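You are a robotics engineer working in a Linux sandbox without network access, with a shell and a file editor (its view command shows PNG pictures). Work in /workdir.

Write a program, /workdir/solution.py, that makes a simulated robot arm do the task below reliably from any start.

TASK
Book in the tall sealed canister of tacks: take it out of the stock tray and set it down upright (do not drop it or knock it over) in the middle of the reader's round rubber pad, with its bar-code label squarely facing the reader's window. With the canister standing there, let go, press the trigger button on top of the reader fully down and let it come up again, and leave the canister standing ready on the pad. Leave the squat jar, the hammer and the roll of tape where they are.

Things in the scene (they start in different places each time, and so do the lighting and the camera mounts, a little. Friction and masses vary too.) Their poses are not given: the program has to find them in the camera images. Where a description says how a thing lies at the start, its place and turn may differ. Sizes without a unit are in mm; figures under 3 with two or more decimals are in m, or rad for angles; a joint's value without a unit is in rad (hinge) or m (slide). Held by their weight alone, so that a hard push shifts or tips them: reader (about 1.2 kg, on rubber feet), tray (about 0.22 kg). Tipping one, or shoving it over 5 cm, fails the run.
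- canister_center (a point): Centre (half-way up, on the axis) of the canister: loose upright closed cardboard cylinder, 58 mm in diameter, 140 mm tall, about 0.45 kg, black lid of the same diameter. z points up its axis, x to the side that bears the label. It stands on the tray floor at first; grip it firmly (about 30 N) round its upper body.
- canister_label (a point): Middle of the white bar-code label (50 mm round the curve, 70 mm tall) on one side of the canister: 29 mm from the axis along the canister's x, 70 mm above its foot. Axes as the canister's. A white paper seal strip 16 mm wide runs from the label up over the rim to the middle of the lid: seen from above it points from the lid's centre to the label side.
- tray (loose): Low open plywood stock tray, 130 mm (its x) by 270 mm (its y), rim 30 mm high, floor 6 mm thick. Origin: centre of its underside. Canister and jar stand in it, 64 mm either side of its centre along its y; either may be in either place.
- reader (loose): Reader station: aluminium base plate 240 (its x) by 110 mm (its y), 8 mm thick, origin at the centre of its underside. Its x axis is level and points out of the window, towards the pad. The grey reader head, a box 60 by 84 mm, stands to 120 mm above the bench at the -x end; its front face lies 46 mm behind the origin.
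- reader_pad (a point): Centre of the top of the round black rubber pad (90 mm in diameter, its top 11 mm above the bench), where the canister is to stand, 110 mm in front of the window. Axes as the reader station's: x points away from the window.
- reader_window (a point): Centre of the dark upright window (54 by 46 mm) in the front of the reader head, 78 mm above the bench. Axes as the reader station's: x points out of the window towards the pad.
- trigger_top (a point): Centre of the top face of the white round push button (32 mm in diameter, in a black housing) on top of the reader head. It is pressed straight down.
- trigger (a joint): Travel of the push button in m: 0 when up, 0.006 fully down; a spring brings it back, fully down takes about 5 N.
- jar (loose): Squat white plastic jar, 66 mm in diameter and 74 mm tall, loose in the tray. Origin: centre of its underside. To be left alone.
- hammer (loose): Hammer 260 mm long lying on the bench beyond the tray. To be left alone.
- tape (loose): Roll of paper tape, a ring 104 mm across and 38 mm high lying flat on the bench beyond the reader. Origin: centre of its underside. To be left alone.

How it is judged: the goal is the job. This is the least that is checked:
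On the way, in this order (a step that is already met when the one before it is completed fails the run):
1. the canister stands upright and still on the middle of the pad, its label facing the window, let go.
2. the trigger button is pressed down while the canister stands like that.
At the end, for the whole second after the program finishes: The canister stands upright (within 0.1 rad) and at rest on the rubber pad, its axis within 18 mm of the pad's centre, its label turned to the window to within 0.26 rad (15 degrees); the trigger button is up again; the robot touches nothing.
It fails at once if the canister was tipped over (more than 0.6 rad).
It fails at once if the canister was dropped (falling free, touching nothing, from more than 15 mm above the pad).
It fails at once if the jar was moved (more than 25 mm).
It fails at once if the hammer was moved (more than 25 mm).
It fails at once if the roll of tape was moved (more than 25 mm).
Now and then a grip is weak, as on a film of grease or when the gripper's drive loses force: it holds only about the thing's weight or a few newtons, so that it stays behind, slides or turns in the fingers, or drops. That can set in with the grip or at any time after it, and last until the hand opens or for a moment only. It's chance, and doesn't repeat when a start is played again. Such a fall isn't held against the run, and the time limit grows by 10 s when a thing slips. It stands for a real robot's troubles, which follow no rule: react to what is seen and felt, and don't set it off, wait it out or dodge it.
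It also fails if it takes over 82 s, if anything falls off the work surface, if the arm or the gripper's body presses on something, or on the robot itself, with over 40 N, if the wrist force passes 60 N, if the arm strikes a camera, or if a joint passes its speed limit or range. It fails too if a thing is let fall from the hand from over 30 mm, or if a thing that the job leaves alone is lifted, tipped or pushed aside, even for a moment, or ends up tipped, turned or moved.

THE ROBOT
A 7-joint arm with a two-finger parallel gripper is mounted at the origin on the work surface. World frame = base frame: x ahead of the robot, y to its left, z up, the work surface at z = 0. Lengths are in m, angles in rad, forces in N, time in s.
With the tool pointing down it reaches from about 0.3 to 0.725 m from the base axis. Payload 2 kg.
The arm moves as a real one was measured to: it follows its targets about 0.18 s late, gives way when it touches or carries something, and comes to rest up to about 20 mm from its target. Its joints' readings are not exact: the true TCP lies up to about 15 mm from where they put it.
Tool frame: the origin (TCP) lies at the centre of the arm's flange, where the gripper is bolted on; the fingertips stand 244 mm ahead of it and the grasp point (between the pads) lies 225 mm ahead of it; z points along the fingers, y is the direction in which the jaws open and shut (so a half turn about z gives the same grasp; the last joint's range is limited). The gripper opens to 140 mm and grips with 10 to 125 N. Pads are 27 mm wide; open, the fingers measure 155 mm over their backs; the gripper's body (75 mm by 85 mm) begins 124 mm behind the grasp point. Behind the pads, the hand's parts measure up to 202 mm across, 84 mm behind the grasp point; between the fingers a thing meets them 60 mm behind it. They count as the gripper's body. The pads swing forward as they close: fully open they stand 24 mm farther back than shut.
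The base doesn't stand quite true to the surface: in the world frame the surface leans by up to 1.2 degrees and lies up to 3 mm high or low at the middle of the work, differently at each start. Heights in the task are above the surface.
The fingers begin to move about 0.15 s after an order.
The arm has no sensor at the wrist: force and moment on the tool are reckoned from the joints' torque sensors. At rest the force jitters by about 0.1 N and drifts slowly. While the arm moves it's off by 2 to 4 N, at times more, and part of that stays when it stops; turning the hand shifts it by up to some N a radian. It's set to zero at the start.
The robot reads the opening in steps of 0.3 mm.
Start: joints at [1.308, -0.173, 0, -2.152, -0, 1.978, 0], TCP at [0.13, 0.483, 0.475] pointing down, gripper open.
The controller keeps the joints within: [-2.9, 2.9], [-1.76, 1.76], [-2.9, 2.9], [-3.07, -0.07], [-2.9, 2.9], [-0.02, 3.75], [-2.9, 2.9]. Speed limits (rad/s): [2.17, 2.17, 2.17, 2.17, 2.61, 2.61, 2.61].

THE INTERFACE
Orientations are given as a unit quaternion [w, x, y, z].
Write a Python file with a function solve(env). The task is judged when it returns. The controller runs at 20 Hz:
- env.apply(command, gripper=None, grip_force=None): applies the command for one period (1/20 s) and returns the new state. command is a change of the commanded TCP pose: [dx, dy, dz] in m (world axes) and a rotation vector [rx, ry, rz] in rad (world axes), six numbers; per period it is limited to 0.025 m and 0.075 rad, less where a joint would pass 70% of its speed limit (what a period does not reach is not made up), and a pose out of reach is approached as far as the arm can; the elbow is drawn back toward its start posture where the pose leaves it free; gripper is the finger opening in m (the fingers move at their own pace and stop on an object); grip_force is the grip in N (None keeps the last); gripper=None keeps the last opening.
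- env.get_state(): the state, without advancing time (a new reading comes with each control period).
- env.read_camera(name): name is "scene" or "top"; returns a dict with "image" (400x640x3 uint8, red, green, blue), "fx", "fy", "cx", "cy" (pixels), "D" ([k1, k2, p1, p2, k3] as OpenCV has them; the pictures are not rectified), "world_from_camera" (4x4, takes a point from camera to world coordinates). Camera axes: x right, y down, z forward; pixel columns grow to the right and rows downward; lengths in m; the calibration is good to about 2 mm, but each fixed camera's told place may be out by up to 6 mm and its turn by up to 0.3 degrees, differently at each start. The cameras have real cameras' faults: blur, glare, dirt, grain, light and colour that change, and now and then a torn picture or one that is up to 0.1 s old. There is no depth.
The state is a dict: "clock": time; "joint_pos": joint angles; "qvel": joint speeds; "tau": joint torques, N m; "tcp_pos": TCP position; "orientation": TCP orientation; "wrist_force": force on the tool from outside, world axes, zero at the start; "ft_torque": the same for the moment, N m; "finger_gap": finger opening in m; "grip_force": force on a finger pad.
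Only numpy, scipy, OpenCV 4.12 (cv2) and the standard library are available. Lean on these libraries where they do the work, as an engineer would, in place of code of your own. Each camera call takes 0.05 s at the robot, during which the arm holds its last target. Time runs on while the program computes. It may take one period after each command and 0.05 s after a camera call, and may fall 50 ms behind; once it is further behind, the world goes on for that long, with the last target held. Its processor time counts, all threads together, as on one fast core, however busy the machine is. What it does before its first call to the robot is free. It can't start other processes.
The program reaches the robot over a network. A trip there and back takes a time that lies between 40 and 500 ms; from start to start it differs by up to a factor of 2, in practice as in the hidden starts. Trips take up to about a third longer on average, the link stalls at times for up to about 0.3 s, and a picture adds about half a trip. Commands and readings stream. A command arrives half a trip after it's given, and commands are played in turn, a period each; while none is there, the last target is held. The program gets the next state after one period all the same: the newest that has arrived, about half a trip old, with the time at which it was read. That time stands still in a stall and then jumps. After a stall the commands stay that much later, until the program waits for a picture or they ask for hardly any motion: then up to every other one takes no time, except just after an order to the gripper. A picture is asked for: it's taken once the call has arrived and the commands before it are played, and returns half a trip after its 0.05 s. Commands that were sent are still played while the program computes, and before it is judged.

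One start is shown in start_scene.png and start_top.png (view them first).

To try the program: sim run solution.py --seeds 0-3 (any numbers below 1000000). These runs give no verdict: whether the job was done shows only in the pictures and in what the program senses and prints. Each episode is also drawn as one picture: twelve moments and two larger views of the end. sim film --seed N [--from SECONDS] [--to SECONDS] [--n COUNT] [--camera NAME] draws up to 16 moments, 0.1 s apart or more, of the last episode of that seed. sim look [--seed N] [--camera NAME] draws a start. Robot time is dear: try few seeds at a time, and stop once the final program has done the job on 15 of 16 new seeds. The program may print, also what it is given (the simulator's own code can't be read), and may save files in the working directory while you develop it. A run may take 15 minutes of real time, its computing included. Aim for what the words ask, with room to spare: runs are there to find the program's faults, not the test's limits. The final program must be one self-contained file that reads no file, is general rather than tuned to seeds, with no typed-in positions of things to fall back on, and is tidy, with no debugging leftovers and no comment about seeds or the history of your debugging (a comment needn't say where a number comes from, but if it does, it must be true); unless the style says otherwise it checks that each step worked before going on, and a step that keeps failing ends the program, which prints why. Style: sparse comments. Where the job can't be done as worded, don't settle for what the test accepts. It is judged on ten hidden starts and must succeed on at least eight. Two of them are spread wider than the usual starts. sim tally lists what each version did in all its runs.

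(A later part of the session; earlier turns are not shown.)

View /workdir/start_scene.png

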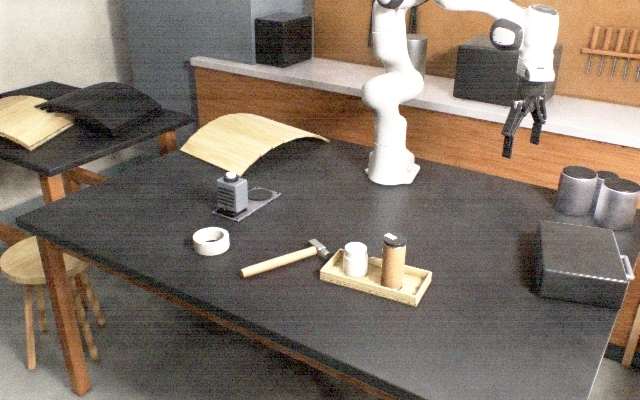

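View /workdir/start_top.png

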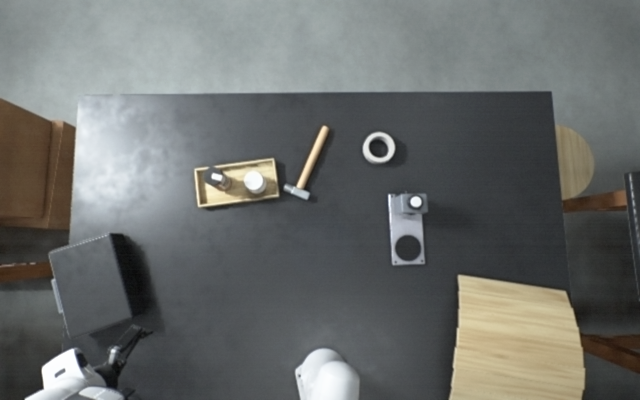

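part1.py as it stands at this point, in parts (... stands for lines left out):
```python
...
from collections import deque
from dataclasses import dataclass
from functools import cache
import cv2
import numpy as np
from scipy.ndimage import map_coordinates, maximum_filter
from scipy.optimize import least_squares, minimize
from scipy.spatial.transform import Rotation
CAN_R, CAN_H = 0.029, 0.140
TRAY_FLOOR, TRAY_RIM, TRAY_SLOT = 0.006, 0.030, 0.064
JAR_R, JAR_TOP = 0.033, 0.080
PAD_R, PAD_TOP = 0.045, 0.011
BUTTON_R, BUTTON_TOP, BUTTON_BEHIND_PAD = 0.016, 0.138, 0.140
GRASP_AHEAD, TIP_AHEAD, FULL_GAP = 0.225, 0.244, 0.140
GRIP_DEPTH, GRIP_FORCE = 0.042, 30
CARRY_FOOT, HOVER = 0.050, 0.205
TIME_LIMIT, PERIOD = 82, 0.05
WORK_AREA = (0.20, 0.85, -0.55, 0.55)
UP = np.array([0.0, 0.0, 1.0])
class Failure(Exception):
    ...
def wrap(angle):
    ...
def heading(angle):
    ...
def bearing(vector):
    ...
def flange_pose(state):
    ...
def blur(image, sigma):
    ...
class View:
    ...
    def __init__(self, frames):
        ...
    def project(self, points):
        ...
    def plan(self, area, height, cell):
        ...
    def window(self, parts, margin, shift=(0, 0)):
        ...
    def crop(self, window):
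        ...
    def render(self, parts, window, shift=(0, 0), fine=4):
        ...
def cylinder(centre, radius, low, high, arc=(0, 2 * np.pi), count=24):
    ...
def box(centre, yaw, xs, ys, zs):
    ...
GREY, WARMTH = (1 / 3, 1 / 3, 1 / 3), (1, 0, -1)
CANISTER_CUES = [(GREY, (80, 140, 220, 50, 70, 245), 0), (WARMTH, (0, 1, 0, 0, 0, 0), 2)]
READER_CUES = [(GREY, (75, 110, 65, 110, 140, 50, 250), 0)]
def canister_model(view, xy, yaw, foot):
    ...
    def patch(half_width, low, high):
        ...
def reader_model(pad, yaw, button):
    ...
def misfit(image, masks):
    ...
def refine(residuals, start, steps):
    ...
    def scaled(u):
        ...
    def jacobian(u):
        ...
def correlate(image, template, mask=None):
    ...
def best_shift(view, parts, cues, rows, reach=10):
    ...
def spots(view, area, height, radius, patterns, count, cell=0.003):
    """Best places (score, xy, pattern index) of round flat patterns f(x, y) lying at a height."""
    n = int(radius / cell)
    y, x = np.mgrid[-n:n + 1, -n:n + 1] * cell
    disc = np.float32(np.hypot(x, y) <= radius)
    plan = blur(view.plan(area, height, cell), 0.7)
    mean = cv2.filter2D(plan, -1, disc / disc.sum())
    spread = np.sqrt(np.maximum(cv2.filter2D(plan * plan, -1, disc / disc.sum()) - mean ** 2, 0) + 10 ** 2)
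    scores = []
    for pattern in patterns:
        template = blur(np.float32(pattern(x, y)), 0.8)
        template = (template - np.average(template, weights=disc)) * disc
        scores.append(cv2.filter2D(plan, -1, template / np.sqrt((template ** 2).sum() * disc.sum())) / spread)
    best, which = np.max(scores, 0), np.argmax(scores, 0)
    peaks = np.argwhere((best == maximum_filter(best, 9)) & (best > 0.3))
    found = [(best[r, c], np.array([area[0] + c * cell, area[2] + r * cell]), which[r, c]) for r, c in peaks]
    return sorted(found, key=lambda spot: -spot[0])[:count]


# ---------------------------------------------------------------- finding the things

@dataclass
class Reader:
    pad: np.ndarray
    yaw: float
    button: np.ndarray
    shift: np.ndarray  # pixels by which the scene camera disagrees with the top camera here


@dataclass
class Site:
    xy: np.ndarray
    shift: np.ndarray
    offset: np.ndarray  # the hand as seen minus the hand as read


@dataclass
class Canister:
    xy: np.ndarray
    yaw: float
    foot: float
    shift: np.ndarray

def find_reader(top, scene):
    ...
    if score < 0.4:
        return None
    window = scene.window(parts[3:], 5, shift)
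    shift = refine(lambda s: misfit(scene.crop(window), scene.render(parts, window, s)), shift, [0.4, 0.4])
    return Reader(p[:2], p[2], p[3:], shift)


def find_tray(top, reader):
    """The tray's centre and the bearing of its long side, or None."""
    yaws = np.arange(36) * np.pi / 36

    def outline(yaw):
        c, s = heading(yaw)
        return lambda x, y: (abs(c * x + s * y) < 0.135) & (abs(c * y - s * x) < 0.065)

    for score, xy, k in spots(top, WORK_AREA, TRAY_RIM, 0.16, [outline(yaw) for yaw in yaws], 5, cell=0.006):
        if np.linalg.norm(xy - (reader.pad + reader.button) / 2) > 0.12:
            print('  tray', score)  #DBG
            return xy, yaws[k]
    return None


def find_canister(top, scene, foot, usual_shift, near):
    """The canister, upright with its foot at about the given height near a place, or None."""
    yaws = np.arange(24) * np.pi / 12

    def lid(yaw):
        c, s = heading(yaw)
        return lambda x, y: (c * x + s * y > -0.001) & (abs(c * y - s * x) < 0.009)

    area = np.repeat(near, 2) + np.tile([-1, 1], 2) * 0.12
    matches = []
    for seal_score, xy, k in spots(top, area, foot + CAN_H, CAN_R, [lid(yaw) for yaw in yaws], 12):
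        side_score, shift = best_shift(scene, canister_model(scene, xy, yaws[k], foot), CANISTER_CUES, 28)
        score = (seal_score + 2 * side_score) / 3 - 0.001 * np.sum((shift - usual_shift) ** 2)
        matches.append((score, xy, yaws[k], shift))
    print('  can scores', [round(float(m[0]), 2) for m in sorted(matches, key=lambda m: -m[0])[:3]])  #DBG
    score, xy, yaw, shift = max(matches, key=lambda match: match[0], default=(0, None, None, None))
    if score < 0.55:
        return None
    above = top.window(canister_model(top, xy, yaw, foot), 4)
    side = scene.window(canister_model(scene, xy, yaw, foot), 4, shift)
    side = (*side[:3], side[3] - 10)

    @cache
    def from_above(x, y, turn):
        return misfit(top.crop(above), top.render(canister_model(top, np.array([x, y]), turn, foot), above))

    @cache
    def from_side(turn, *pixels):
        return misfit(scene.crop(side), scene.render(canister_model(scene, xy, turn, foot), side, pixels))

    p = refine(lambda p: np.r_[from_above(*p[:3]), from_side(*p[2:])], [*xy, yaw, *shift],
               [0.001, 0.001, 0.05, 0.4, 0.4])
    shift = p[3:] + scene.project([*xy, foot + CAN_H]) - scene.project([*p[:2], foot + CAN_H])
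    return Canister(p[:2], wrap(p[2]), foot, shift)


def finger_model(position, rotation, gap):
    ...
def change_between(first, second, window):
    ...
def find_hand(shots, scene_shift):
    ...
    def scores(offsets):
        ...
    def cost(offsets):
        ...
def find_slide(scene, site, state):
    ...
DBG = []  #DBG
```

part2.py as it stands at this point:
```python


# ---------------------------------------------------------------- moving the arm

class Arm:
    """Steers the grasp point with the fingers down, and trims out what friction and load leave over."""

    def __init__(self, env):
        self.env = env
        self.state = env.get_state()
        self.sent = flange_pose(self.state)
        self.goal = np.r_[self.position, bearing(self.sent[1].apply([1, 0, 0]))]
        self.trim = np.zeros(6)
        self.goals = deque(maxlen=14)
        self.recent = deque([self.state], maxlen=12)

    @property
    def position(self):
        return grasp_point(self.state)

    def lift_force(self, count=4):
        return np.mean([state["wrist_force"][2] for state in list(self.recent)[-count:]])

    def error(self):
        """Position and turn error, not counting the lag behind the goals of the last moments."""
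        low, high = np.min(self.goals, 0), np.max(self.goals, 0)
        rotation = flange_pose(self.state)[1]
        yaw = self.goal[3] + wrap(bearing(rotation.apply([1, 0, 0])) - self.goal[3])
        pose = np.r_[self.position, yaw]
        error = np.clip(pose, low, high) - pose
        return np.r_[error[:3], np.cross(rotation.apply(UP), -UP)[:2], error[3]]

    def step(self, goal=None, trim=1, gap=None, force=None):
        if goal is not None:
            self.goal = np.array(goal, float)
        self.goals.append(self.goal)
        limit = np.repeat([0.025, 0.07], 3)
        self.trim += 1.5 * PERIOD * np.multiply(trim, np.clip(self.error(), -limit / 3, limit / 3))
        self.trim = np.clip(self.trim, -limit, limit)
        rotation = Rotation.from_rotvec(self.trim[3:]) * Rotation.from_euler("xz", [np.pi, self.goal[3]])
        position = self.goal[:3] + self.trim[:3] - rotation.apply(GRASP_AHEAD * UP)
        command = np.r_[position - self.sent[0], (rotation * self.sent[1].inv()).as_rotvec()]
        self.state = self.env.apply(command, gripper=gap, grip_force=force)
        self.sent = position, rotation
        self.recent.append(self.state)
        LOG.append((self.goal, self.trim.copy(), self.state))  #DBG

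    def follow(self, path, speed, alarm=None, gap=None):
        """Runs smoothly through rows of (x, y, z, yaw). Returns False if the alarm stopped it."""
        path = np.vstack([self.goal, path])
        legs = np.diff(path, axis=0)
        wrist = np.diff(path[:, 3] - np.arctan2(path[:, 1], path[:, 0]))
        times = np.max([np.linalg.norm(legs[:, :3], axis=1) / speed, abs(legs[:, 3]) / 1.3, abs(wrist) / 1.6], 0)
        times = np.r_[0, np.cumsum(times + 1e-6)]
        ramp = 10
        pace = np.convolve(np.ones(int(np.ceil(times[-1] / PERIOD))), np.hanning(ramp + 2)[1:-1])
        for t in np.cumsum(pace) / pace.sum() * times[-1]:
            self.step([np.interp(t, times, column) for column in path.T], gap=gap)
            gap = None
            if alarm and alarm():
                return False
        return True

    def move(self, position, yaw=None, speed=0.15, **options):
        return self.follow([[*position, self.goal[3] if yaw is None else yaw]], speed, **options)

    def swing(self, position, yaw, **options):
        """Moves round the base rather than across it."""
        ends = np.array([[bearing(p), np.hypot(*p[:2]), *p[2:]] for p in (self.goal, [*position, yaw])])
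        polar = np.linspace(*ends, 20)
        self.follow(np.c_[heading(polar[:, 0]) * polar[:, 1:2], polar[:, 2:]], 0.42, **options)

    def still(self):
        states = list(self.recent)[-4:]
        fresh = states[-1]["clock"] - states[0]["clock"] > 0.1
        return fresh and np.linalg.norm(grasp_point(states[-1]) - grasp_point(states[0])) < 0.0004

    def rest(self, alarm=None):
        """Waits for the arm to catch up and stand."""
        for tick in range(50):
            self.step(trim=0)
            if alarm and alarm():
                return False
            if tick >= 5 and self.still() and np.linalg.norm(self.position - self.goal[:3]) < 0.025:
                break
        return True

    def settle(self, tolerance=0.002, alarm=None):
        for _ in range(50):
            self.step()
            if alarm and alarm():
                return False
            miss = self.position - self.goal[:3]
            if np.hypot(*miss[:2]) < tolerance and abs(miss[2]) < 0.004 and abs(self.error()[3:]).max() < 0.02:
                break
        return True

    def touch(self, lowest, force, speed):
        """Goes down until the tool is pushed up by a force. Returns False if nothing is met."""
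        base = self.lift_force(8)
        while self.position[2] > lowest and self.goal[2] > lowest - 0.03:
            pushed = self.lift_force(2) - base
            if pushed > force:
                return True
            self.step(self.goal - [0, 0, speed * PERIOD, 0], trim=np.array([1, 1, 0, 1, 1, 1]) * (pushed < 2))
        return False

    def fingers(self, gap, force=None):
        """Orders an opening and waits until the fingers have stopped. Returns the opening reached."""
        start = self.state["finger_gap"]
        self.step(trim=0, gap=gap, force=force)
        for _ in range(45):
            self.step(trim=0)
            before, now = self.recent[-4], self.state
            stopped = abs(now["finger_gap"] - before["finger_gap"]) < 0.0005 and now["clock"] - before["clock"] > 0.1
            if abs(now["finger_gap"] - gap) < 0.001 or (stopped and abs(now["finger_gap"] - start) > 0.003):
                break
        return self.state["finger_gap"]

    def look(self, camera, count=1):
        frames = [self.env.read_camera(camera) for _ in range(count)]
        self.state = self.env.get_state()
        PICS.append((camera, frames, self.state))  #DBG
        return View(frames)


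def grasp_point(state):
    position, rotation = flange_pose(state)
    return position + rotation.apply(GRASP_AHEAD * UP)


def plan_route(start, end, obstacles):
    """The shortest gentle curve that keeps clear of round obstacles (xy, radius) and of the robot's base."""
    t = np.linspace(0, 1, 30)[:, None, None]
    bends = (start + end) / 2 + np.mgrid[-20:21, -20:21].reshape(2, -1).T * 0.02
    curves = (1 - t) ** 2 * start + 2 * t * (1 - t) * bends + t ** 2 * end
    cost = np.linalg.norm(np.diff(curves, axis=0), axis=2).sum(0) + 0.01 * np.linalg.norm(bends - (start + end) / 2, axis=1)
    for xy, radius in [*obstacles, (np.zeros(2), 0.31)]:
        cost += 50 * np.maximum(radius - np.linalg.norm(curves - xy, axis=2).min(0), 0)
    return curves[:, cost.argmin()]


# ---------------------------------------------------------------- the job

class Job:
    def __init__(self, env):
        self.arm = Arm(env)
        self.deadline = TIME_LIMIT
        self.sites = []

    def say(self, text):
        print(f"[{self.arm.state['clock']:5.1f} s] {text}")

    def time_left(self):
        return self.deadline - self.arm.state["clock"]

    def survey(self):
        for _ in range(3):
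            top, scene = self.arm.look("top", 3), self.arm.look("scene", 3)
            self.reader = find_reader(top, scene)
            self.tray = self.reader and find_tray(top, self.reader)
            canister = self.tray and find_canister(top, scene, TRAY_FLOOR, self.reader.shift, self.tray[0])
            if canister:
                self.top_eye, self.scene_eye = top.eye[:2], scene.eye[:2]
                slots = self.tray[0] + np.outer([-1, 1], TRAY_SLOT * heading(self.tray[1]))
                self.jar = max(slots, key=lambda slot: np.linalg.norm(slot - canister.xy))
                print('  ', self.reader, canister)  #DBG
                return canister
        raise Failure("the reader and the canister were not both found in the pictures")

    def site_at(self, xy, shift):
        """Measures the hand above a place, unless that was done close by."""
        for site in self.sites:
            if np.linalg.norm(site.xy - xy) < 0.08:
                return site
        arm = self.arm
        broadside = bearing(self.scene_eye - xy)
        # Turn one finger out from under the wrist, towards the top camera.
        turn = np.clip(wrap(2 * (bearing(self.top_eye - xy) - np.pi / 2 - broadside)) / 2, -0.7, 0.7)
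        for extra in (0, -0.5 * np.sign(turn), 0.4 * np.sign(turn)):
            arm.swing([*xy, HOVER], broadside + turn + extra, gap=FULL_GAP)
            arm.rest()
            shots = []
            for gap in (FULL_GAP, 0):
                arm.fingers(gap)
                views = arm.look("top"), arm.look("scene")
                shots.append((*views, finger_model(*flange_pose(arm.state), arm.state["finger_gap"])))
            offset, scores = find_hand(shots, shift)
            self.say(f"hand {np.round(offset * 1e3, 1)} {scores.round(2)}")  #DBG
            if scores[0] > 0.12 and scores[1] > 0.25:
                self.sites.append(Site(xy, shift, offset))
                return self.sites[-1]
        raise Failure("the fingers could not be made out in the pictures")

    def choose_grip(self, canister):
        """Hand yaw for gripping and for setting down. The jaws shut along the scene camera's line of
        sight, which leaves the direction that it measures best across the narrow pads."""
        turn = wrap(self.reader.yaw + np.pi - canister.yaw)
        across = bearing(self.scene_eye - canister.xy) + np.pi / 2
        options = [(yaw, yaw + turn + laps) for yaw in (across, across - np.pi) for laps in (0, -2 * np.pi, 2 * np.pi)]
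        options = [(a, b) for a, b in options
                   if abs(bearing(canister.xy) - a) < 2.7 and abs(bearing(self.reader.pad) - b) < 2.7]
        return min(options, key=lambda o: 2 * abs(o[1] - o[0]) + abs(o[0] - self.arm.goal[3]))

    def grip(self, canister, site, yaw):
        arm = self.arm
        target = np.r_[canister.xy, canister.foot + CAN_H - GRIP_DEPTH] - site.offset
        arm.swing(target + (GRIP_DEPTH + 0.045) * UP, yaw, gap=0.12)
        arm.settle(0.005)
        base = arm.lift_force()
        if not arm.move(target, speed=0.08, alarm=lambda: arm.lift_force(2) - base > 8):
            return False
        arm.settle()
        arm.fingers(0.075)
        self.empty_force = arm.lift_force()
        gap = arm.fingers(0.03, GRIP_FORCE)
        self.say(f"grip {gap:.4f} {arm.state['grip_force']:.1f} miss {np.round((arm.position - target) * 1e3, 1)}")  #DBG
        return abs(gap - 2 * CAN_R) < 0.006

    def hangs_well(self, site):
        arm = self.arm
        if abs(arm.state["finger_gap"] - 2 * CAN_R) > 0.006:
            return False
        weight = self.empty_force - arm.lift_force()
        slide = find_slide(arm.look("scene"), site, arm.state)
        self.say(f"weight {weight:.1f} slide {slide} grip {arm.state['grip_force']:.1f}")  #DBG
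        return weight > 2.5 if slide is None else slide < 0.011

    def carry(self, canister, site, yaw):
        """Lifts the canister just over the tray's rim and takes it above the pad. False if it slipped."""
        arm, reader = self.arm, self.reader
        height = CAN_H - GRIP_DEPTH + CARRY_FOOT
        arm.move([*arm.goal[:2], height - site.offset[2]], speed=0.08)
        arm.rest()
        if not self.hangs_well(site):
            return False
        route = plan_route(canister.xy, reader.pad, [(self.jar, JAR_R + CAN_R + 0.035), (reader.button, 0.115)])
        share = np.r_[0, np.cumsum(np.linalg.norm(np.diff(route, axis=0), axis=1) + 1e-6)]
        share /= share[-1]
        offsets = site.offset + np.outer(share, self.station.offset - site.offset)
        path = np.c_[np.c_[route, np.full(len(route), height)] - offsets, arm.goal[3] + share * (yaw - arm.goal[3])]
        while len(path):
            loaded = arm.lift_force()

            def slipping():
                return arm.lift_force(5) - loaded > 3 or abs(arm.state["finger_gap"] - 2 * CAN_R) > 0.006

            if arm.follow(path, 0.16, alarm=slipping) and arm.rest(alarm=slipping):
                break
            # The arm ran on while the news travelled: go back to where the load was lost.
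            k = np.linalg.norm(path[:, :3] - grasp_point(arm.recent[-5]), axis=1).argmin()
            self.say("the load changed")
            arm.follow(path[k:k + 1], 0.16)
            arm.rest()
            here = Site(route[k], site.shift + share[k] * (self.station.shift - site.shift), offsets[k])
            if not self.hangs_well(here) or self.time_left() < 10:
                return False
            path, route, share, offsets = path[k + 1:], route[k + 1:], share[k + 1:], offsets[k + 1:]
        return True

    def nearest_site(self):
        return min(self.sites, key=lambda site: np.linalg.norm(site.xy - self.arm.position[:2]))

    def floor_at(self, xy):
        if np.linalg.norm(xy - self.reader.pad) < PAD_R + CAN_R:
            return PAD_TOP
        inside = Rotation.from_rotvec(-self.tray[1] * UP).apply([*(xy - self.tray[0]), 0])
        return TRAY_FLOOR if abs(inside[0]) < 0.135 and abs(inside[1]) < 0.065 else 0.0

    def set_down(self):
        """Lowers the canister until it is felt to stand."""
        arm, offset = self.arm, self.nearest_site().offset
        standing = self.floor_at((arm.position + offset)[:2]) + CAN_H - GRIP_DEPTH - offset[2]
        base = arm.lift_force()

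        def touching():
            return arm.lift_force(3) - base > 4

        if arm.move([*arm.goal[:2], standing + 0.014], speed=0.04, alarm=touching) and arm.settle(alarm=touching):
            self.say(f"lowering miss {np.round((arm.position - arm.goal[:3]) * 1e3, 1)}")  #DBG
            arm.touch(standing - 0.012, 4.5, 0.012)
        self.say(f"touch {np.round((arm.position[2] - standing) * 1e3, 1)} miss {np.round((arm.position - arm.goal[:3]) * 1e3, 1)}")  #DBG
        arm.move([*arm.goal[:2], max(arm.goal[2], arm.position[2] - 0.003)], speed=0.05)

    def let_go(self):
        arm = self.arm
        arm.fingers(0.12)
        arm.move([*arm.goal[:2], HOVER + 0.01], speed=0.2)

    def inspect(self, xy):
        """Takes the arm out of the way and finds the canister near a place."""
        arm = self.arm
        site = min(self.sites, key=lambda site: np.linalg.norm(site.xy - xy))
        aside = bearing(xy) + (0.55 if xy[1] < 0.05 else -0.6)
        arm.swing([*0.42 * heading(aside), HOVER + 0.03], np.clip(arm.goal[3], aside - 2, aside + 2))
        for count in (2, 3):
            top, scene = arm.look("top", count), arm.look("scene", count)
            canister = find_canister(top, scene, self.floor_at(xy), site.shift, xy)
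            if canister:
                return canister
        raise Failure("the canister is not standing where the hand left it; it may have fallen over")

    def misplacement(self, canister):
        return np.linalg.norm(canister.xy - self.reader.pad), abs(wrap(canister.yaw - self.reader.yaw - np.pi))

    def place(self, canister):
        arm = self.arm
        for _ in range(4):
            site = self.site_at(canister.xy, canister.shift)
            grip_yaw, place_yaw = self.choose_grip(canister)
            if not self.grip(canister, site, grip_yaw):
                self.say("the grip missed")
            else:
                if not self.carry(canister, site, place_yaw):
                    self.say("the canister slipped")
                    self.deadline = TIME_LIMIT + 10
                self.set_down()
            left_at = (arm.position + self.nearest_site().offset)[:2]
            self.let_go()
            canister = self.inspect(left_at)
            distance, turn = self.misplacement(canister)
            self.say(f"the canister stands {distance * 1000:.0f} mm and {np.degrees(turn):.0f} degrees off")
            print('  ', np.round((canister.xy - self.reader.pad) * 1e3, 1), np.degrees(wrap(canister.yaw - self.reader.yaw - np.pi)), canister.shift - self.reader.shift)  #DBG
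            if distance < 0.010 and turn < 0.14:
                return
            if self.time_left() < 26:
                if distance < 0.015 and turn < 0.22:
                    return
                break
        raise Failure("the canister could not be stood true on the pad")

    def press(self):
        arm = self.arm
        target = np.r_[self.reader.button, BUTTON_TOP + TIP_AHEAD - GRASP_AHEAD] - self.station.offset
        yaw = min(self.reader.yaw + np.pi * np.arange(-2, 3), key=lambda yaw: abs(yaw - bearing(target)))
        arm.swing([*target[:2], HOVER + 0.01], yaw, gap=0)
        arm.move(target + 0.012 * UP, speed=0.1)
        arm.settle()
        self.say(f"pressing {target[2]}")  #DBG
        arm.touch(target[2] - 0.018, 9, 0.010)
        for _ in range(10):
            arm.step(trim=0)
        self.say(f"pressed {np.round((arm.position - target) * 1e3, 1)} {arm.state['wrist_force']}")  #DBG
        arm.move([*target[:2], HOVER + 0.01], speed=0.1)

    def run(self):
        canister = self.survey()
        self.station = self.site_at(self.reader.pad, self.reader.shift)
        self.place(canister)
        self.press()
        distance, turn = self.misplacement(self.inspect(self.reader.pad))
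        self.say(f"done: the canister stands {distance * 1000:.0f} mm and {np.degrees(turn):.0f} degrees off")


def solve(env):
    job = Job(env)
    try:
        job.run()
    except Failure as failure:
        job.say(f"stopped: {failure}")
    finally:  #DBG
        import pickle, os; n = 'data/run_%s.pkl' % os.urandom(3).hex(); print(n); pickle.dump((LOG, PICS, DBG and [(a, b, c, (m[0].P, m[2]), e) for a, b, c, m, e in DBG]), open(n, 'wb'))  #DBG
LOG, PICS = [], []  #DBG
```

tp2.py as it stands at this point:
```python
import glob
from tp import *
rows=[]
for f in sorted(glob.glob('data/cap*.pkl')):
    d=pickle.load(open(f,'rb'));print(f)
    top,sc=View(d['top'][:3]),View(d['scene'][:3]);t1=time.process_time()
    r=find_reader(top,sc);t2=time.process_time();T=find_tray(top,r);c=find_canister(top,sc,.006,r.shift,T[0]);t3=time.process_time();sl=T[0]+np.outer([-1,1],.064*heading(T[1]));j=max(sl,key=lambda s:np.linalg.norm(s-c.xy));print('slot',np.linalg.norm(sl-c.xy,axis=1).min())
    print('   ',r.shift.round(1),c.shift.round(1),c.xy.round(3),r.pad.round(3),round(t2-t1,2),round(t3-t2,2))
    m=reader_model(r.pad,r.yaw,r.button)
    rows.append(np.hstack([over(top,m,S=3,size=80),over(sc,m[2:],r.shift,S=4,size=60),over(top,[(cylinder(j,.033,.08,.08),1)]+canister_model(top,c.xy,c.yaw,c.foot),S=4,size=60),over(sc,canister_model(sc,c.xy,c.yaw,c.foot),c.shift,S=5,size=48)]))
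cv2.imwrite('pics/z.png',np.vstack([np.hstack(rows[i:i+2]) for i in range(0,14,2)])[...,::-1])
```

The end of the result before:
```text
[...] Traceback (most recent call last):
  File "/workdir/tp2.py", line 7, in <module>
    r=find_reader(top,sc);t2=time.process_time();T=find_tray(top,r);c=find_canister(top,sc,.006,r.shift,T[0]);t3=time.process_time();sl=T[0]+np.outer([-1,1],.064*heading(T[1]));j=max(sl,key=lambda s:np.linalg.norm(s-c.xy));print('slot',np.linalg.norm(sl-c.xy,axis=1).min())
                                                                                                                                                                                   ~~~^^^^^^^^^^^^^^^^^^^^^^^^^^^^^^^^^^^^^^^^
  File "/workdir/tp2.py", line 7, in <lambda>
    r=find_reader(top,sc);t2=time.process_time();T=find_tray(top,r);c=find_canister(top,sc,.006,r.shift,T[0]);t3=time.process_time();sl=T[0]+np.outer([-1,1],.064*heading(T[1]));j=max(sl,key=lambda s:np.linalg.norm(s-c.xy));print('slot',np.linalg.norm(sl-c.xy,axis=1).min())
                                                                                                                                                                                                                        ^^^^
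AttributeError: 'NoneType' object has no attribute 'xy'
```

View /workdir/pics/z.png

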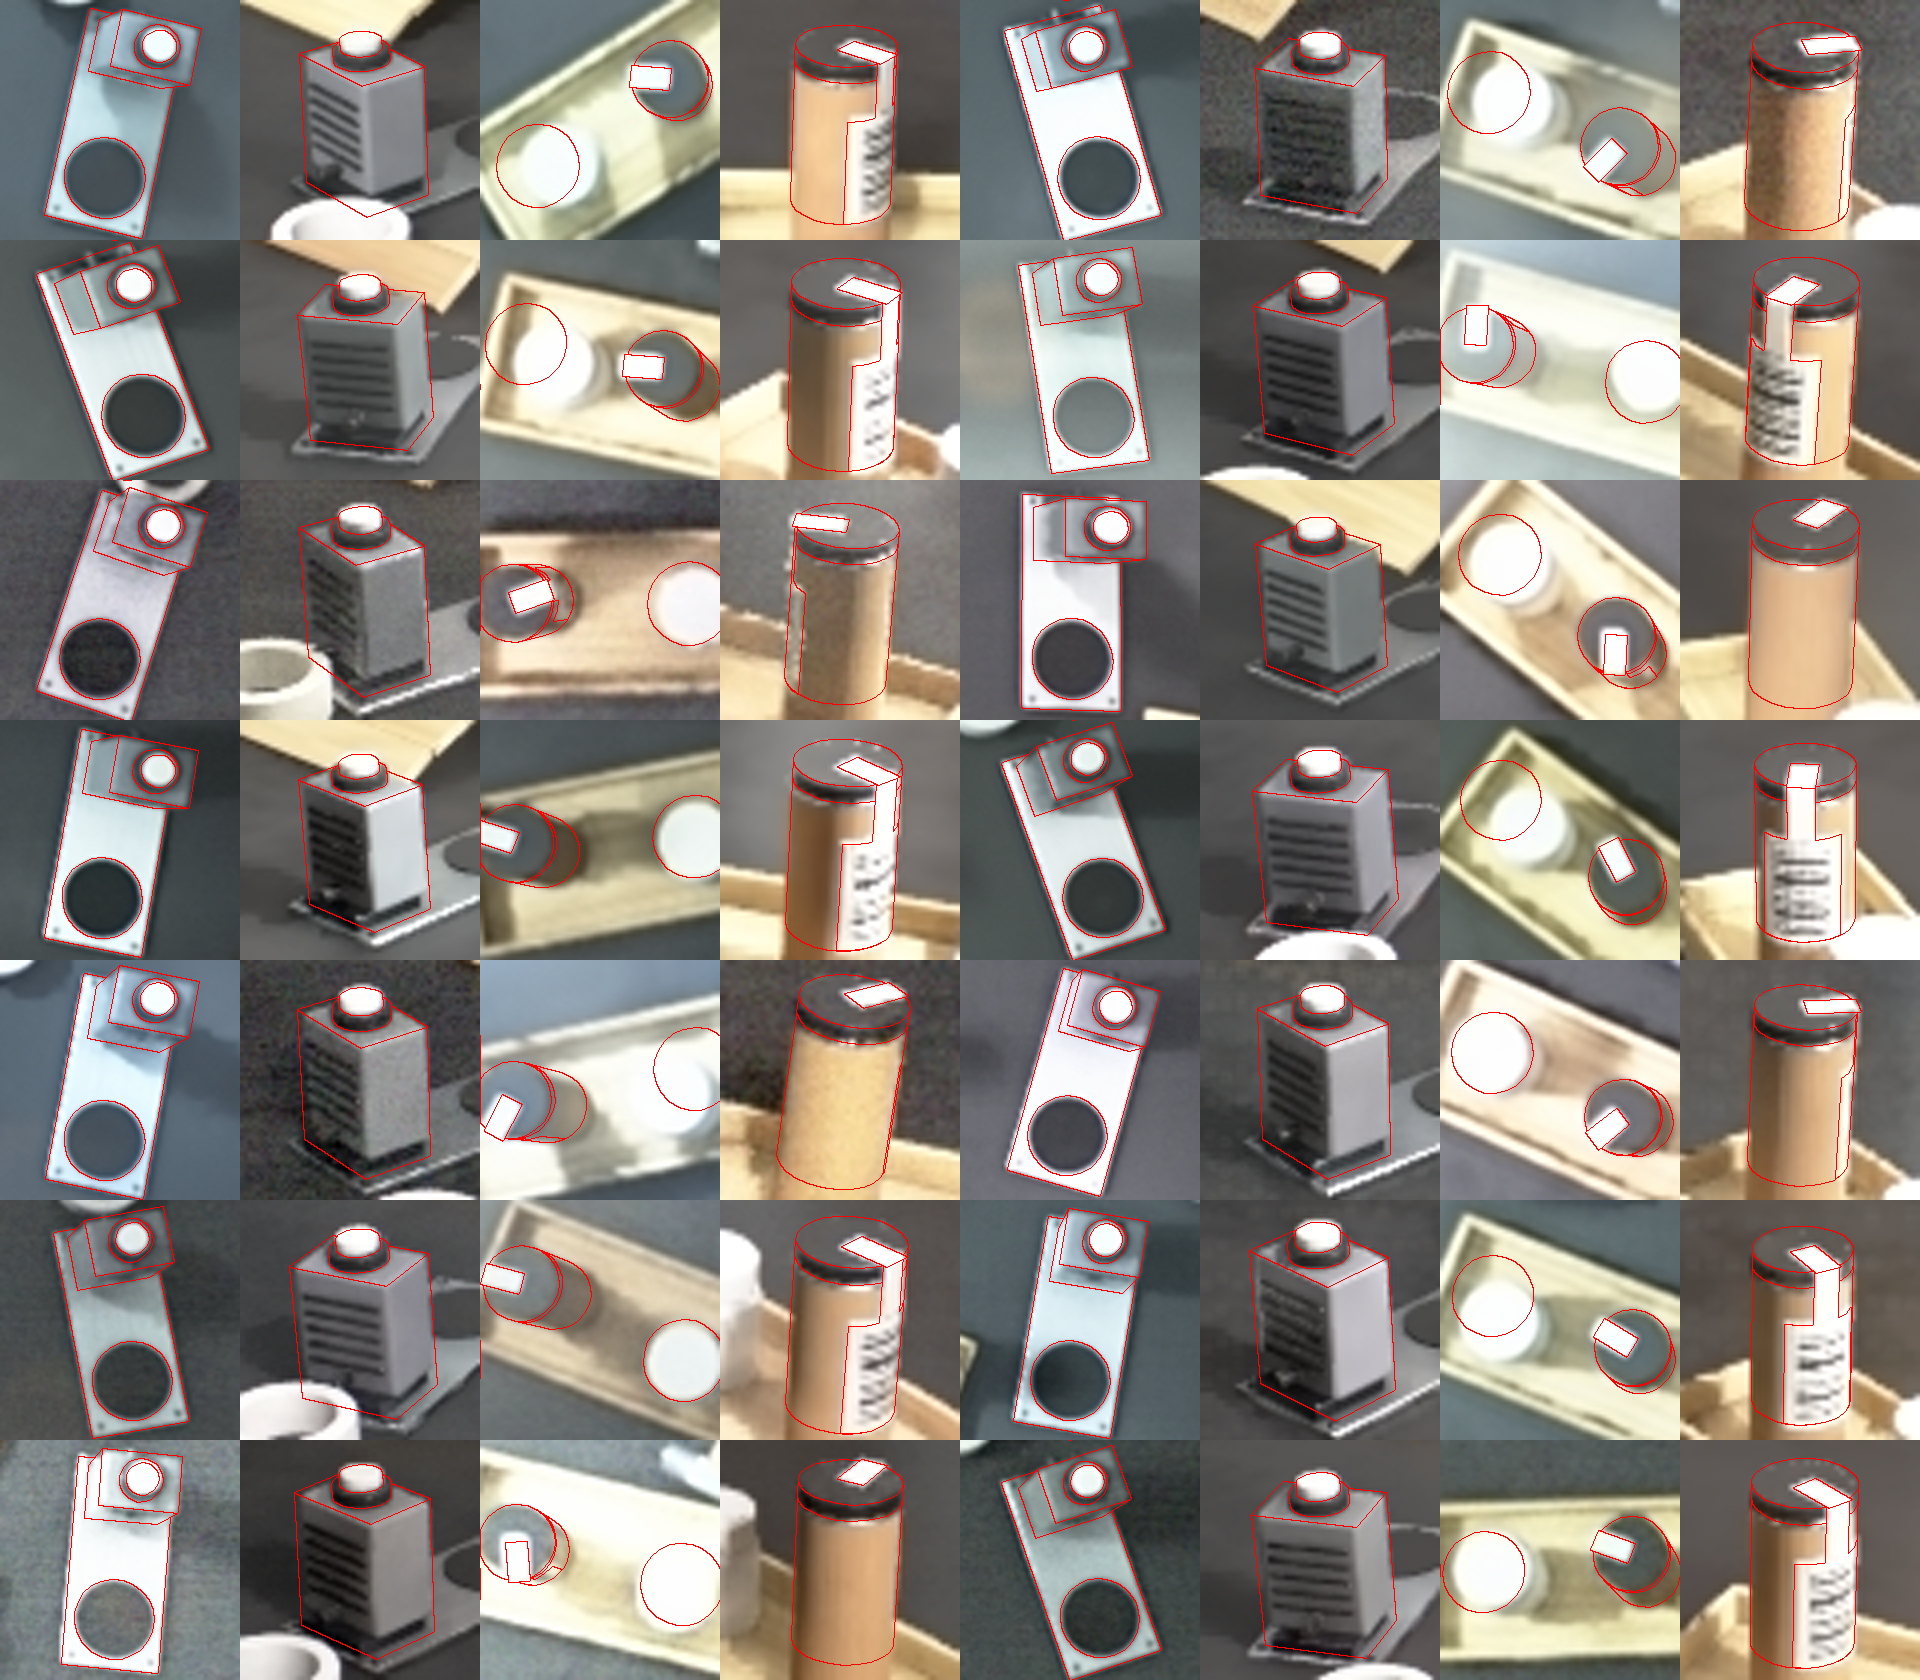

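```bash
cd /workdir; python3 - <<'E'
s=open('part1.py').read()
s=s.replace('''        return lambda x, y: (abs(c * x + s * y) < 0.135) & (abs(c * y - s * x) < 0.065)
''','''
        def rim(x, y):
            outside = np.maximum(abs(c * x + s * y) - 0.135, abs(c * y - s * x) - 0.065)
            return -outside * np.exp(-(outside / 0.012) ** 2)

        return rim
''').replace("(best > 0.3)","(best > 0.1)").replace("TRAY_RIM, 0.16,","TRAY_RIM, 0.17,").replace("print('  tray', score)","print('  tray', score, [round(float(q[0]),2) for q in spots(top, WORK_AREA, TRAY_RIM, 0.17, [outline(yaw) for yaw in yaws], 3, cell=0.006)])")
open('part1.py','w').write(s)
E
OMP_NUM_THREADS=1 python3 tp2.py | grep -v "reader sc" | paste - - - - -; sed -i "/print('  tray'/d" part1.py; cat part1.py part2.py > dev.py
```

```text
data/cap0.pkl	  tray 0.4606622 [0.46, 0.36, 0.32]	  can scores [0.88, 0.46, 0.44]	slot 0.014908587991146074	    [-3.6  2. ] [-3.4  2.1] [0.492 0.093] [ 0.372 -0.237] 0.44 1.23
data/cap1.pkl	  tray 0.41814962 [0.42, 0.35, 0.34]	  can scores [0.82, 0.58, 0.52]	slot 0.015936914978998747	    [ 1.8 -2.9] [ 3.3 -5.3] [0.56  0.185] [ 0.369 -0.244] 0.37 1.25
data/cap_3466ce.pkl	  tray 0.5086742 [0.51, 0.37, 0.35]	  can scores [0.79, 0.64, 0.6]	slot 0.026325289723858634	    [2.  0.1] [ 3.2 -2.4] [0.557 0.204] [ 0.394 -0.388] 0.43 1.22
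data/cap_3b6613.pkl	  tray 0.45426875 [0.45, 0.34, 0.31]	  can scores [0.77, 0.54, 0.45]	slot 0.006764725307590942	    [-2.6 -0.9] [-2.3  0.6] [0.486 0.264] [ 0.427 -0.294] 0.32 1.27
data/cap_57f47e.pkl	  tray 0.39050546 [0.39, 0.37, 0.36]	  can scores [0.69, 0.59, 0.56]	slot 0.011077886746046591	    [-1.8  0.2] [-1.8 -0.5] [0.445 0.237] [ 0.462 -0.22 ] 0.39 1.18
data/cap_634208.pkl	  tray 0.52191365 [0.52, 0.37, 0.31]	  can scores [0.89, 0.45, 0.41]	slot 0.007830690067771278	    [-1.  -0.2] [-0.8  2.2] [0.58  0.179] [ 0.356 -0.37 ] 0.33 1.19
data/cap_66f02e.pkl	  tray 0.44070598 [0.44, 0.38, 0.37]	  can scores [0.83, 0.5, 0.44]	slot 0.008097490933395535	    [-0.2  0.4] [0.7 1.7] [0.527 0.3  ] [ 0.359 -0.298] 0.3 1.22
data/cap_74bbc0.pkl	  tray 0.4500348 [0.45, 0.35, 0.33]	  can scores [0.79, 0.47, 0.47]	slot 0.030981344541748577	    [-1.6 -2. ] [-0.7 -2.5] [0.555 0.069] [ 0.522 -0.321] 0.31 1.14
data/cap_868027.pkl	  tray 0.40610844 [0.41, 0.36, 0.35]	  can scores [0.88, 0.7, 0.51]	slot 0.02197727132459895	    [-3.4  0. ] [-0.5 -3.5] [0.493 0.368] [ 0.491 -0.256] 0.38 1.2
data/cap_96c354.pkl	  tray 0.50423425 [0.5, 0.38, 0.35]	  can scores [0.78, 0.63, 0.48]	slot 0.007780624766038526	    [0.7 1.2] [2.6 0.7] [0.502 0.152] [ 0.422 -0.111] 0.38 1.2
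data/cap_a4a6df.pkl	  tray 0.4079066 [0.41, 0.36, 0.33]	  can scores [0.85, 0.54, 0.53]	slot 0.0014602853556589263	    [ 1.9 -0.2] [ 0.4 -1.4] [0.569 0.347] [ 0.521 -0.257] 0.31 1.26
data/cap_cac480.pkl	  tray 0.5175288 [0.52, 0.39, 0.37]	  can scores [0.84, 0.59, 0.52]	slot 0.012644127508262073	    [-0.   0.7] [0.6 1.4] [0.515 0.09 ] [ 0.504 -0.116] 0.38 1.19
data/cap_df505f.pkl	  tray 0.506012 [0.51, 0.37, 0.34]	  can scores [0.78, 0.64, 0.62]	slot 0.003813828546886514	    [1.6 0.2] [1.5 1.1] [0.515 0.192] [ 0.466 -0.16 ] 0.31 1.17
data/cap_eae619.pkl	  tray 0.5028358 [0.5, 0.35, 0.35]	  can scores [0.83, 0.49, 0.48]	slot 0.008416881578438751	    [3.1 2.9] [3.1 0.9] [0.599 0.168] [ 0.517 -0.299] 0.38 1.22
```

```bash
cd /workdir; python3 - <<'E'
s=open('part1.py').read()
a=s.index('def find_tray');b=s.index('def find_canister')
s=s[:a]+'''def around(xy, reach):
    return xy[0] - reach, xy[0] + reach, xy[1] - reach, xy[1] + reach


def find_tray(top, canister):
    """The tray that the canister stands in, and the jar in it, or None."""
    yaws = np.arange(36) * np.pi / 36

    def outline(yaw):
        c, s = heading(yaw)

        def rim(x, y):
            outside = np.maximum(abs(c * x + s * y) - 0.135, abs(c * y - s * x) - 0.065)
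            return -outside * np.exp(-(outside / 0.012) ** 2)

        return rim

    jars = spots(top, around(canister.xy, 0.22), JAR_TOP, 0.043, [lambda x, y: np.hypot(x, y) < JAR_R], 8)
    for _, centre, k in spots(top, around(canister.xy, 0.28), TRAY_RIM, 0.17, [outline(yaw) for yaw in yaws], 8, 0.006):
        slots = centre + np.outer([-1, 1], TRAY_SLOT * heading(yaws[k]))
        own, other = sorted(slots, key=lambda slot: np.linalg.norm(slot - canister.xy))
        if np.linalg.norm(own - canister.xy) < 0.05:
            return Tray(centre, yaws[k], next((xy for _, xy, _ in jars if np.linalg.norm(xy - other) < 0.04), other))
    return None


'''+s[b:]
s=s.replace("usual_shift, near):","usual_shift, area):").replace(" near a place, or None"," in an area, or None")
s=s.replace("    area = np.repeat(near, 2) + np.tile([-1, 1], 2) * 0.12\n","").replace("for yaw in yaws], 12):","for yaw in yaws], 20):")
s=s.replace('''@dataclass
class Site''','''@dataclass
class Tray:
    centre: np.ndarray
    yaw: float  # of the long side
    jar: np.ndarray


@dataclass
class Site''')
open('part1.py','w').write(s)
s=open('part2.py').read()
a=s.index("            self.tray = self.reader and");b=s.index("                print('  ', self.reader")
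s=s[:a]+'''            canister = self.reader and find_canister(top, scene, TRAY_FLOOR, self.reader.shift, WORK_AREA)
            self.tray = canister and find_tray(top, canister)
            if self.tray:
                self.top_eye, self.scene_eye = top.eye[:2], scene.eye[:2]
'''+s[b:]
s=s.replace("self.jar,","self.tray.jar,").replace("self.tray[1]","self.tray.yaw").replace("self.tray[0]","self.tray.centre").replace("site.shift, xy)","site.shift, around(xy, 0.1))").replace("the reader and the canister were not both found","the reader, the canister and the tray were not all found")
open('part2.py','w').write(s)
import re
s=open('tp2.py').read()
s=re.sub(r"    r=find_reader.*","    r=find_reader(top,sc);t2=time.process_time();c=find_canister(top,sc,.006,r.shift,WORK_AREA);T=find_tray(top,c);j=T.jar;t3=time.process_time()",s)
s=s.replace("over(top,[(cylinder(j,.033,.08,.08),1)]+canister_model(top,c.xy,c.yaw,c.foot),S=4,size=60)","over(top,[(box(T.centre,T.yaw,(-.135,.135),(-.065,.065),(.03,)),7),(cylinder(j,.033,.08,.08),1)]+canister_model(top,c.xy,c.yaw,c.foot),S=3,size=80)")
open('tp2.py','w').write(s)
E
OMP_NUM_THREADS=1 python3 tp2.py | grep -v "reader sc" | paste - - -; cat part1.py part2.py > dev.py; sim run dev.py --seeds 0
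```

View /workdir/pics/z.png

```text
data/cap0.pkl	  can scores [0.88, 0.55, 0.44]	    [-3.6  2. ] [-3.4  2.1] [0.492 0.093] [ 0.372 -0.237] 0.47 1.41
data/cap1.pkl	  can scores [0.82, 0.58, 0.52]	    [ 1.8 -2.9] [ 3.3 -5.3] [0.56  0.185] [ 0.369 -0.244] 0.36 1.39
data/cap_3466ce.pkl	  can scores [0.79, 0.64, 0.35]	    [2.  0.1] [ 3.2 -2.4] [0.557 0.204] [ 0.394 -0.388] 0.48 1.48
data/cap_3b6613.pkl	  can scores [0.77, 0.49, 0.33]	    [-2.6 -0.9] [-2.3  0.6] [0.486 0.264] [ 0.427 -0.294] 0.32 1.39
data/cap_57f47e.pkl	  can scores [0.69, 0.59, 0.56]	    [-1.8  0.2] [-1.8 -0.5] [0.445 0.237] [ 0.462 -0.22 ] 0.39 1.32
data/cap_634208.pkl	  can scores [0.89, 0.35, 0.31]	    [-1.  -0.2] [-0.8  2.2] [0.58  0.179] [ 0.356 -0.37 ] 0.34 1.35
data/cap_66f02e.pkl	  can scores [0.83, 0.45, 0.44]	    [-0.2  0.4] [0.7 1.7] [0.527 0.3  ] [ 0.359 -0.298] 0.3 1.36
data/cap_74bbc0.pkl	  can scores [0.79, 0.47, 0.46]	    [-1.6 -2. ] [-0.7 -2.5] [0.555 0.069] [ 0.522 -0.321] 0.32 1.27
data/cap_868027.pkl	  can scores [0.88, 0.45, 0.43]	    [-3.4  0. ] [-0.5 -3.5] [0.493 0.368] [ 0.491 -0.256] 0.37 1.31
data/cap_96c354.pkl	  can scores [0.78, 0.52, 0.4]	    [0.7 1.2] [2.6 0.7] [0.502 0.152] [ 0.422 -0.111] 0.38 1.37
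data/cap_a4a6df.pkl	  can scores [0.85, 0.46, 0.43]	    [ 1.9 -0.2] [ 0.4 -1.4] [0.569 0.347] [ 0.521 -0.257] 0.33 1.4
data/cap_cac480.pkl	  can scores [0.84, 0.62, 0.51]	    [-0.   0.7] [0.6 1.4] [0.515 0.09 ] [ 0.504 -0.116] 0.38 1.32
data/cap_df505f.pkl	  can scores [0.78, 0.64, 0.33]	    [1.6 0.2] [1.5 1.1] [0.515 0.192] [ 0.466 -0.16 ] 0.31 1.31
data/cap_eae619.pkl	  can scores [0.83, 0.48, 0.43]	    [3.1 2.9] [3.1 0.9] [0.599 0.168] [ 0.517 -0.299] 0.39 1.33
seed 0: ran (52.15 s, 1.88 s of it while the program computed)
  peaks (forces smoothed over 0.04 s; joint_speed as a share of its limit): {'wrist_N': 12.25, 'joint_speed': 0.57}
  printed:
    reader score 1.9009922
    reader scene 0.7986982464790344 [ 2. -3.] yaw diff 0.017503776305590968 0.14000081166606174
      can scores [0.82, 0.62, 0.54]
       Reader(pad=array([ 0.36869871, -0.24404618]), yaw=np.float64(-2.8829239645203657), button=array([ 0.50464796, -0.21060923]), shift=array([ 1.77777009, -2.9761495 ])) Canister(xy=array([0.56004771, 0.18517693]), yaw=np.float64(2.358856303104627), foot=0.006, shift=array([ 3.3548274, -5.1941551]))
    [ 10.0 s] hand [ 5.5  7.  -0.4] [0.13 0.62]
    [ 15.1 s] hand [ 3.1  6.2 -3.6] [0.34 0.47]
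    [ 19.4 s] grip 0.0572 30.8 miss [-0.6 -0.2  0.9]
      slide 0.003 0.9
    [ 21.4 s] weight 5.0 slide 0.0029999999999999957 grip 30.5
    [ 29.2 s] lowering miss [ 4.8 -1.5 -1.3]
    [ 31.6 s] touch -0.5 miss [-2.8  2.1 13.7]
      can scores [0.78, 0.6, 0.49]
    [ 37.0 s] the canister stands 3 mm and 6 degrees off
       [-0.8  2.5] 5.7905001352361305 [ 0.49363387 -0.27061285]
    [ 42.4 s] pressing 0.15741528376312586
    [ 46.5 s] pressed [-1.9  2.  -2.6] [-0.8700681  -1.60971769 11.18663654]
      can scores [0.74, 0.6, 0.57]
    [ 50.5 s] done: the canister stands 3 mm and 4 degrees off
    data/run_80b729.pkl
seed 0 drawn, picture: /workdir/pics/film_16_0.png
1 run
```

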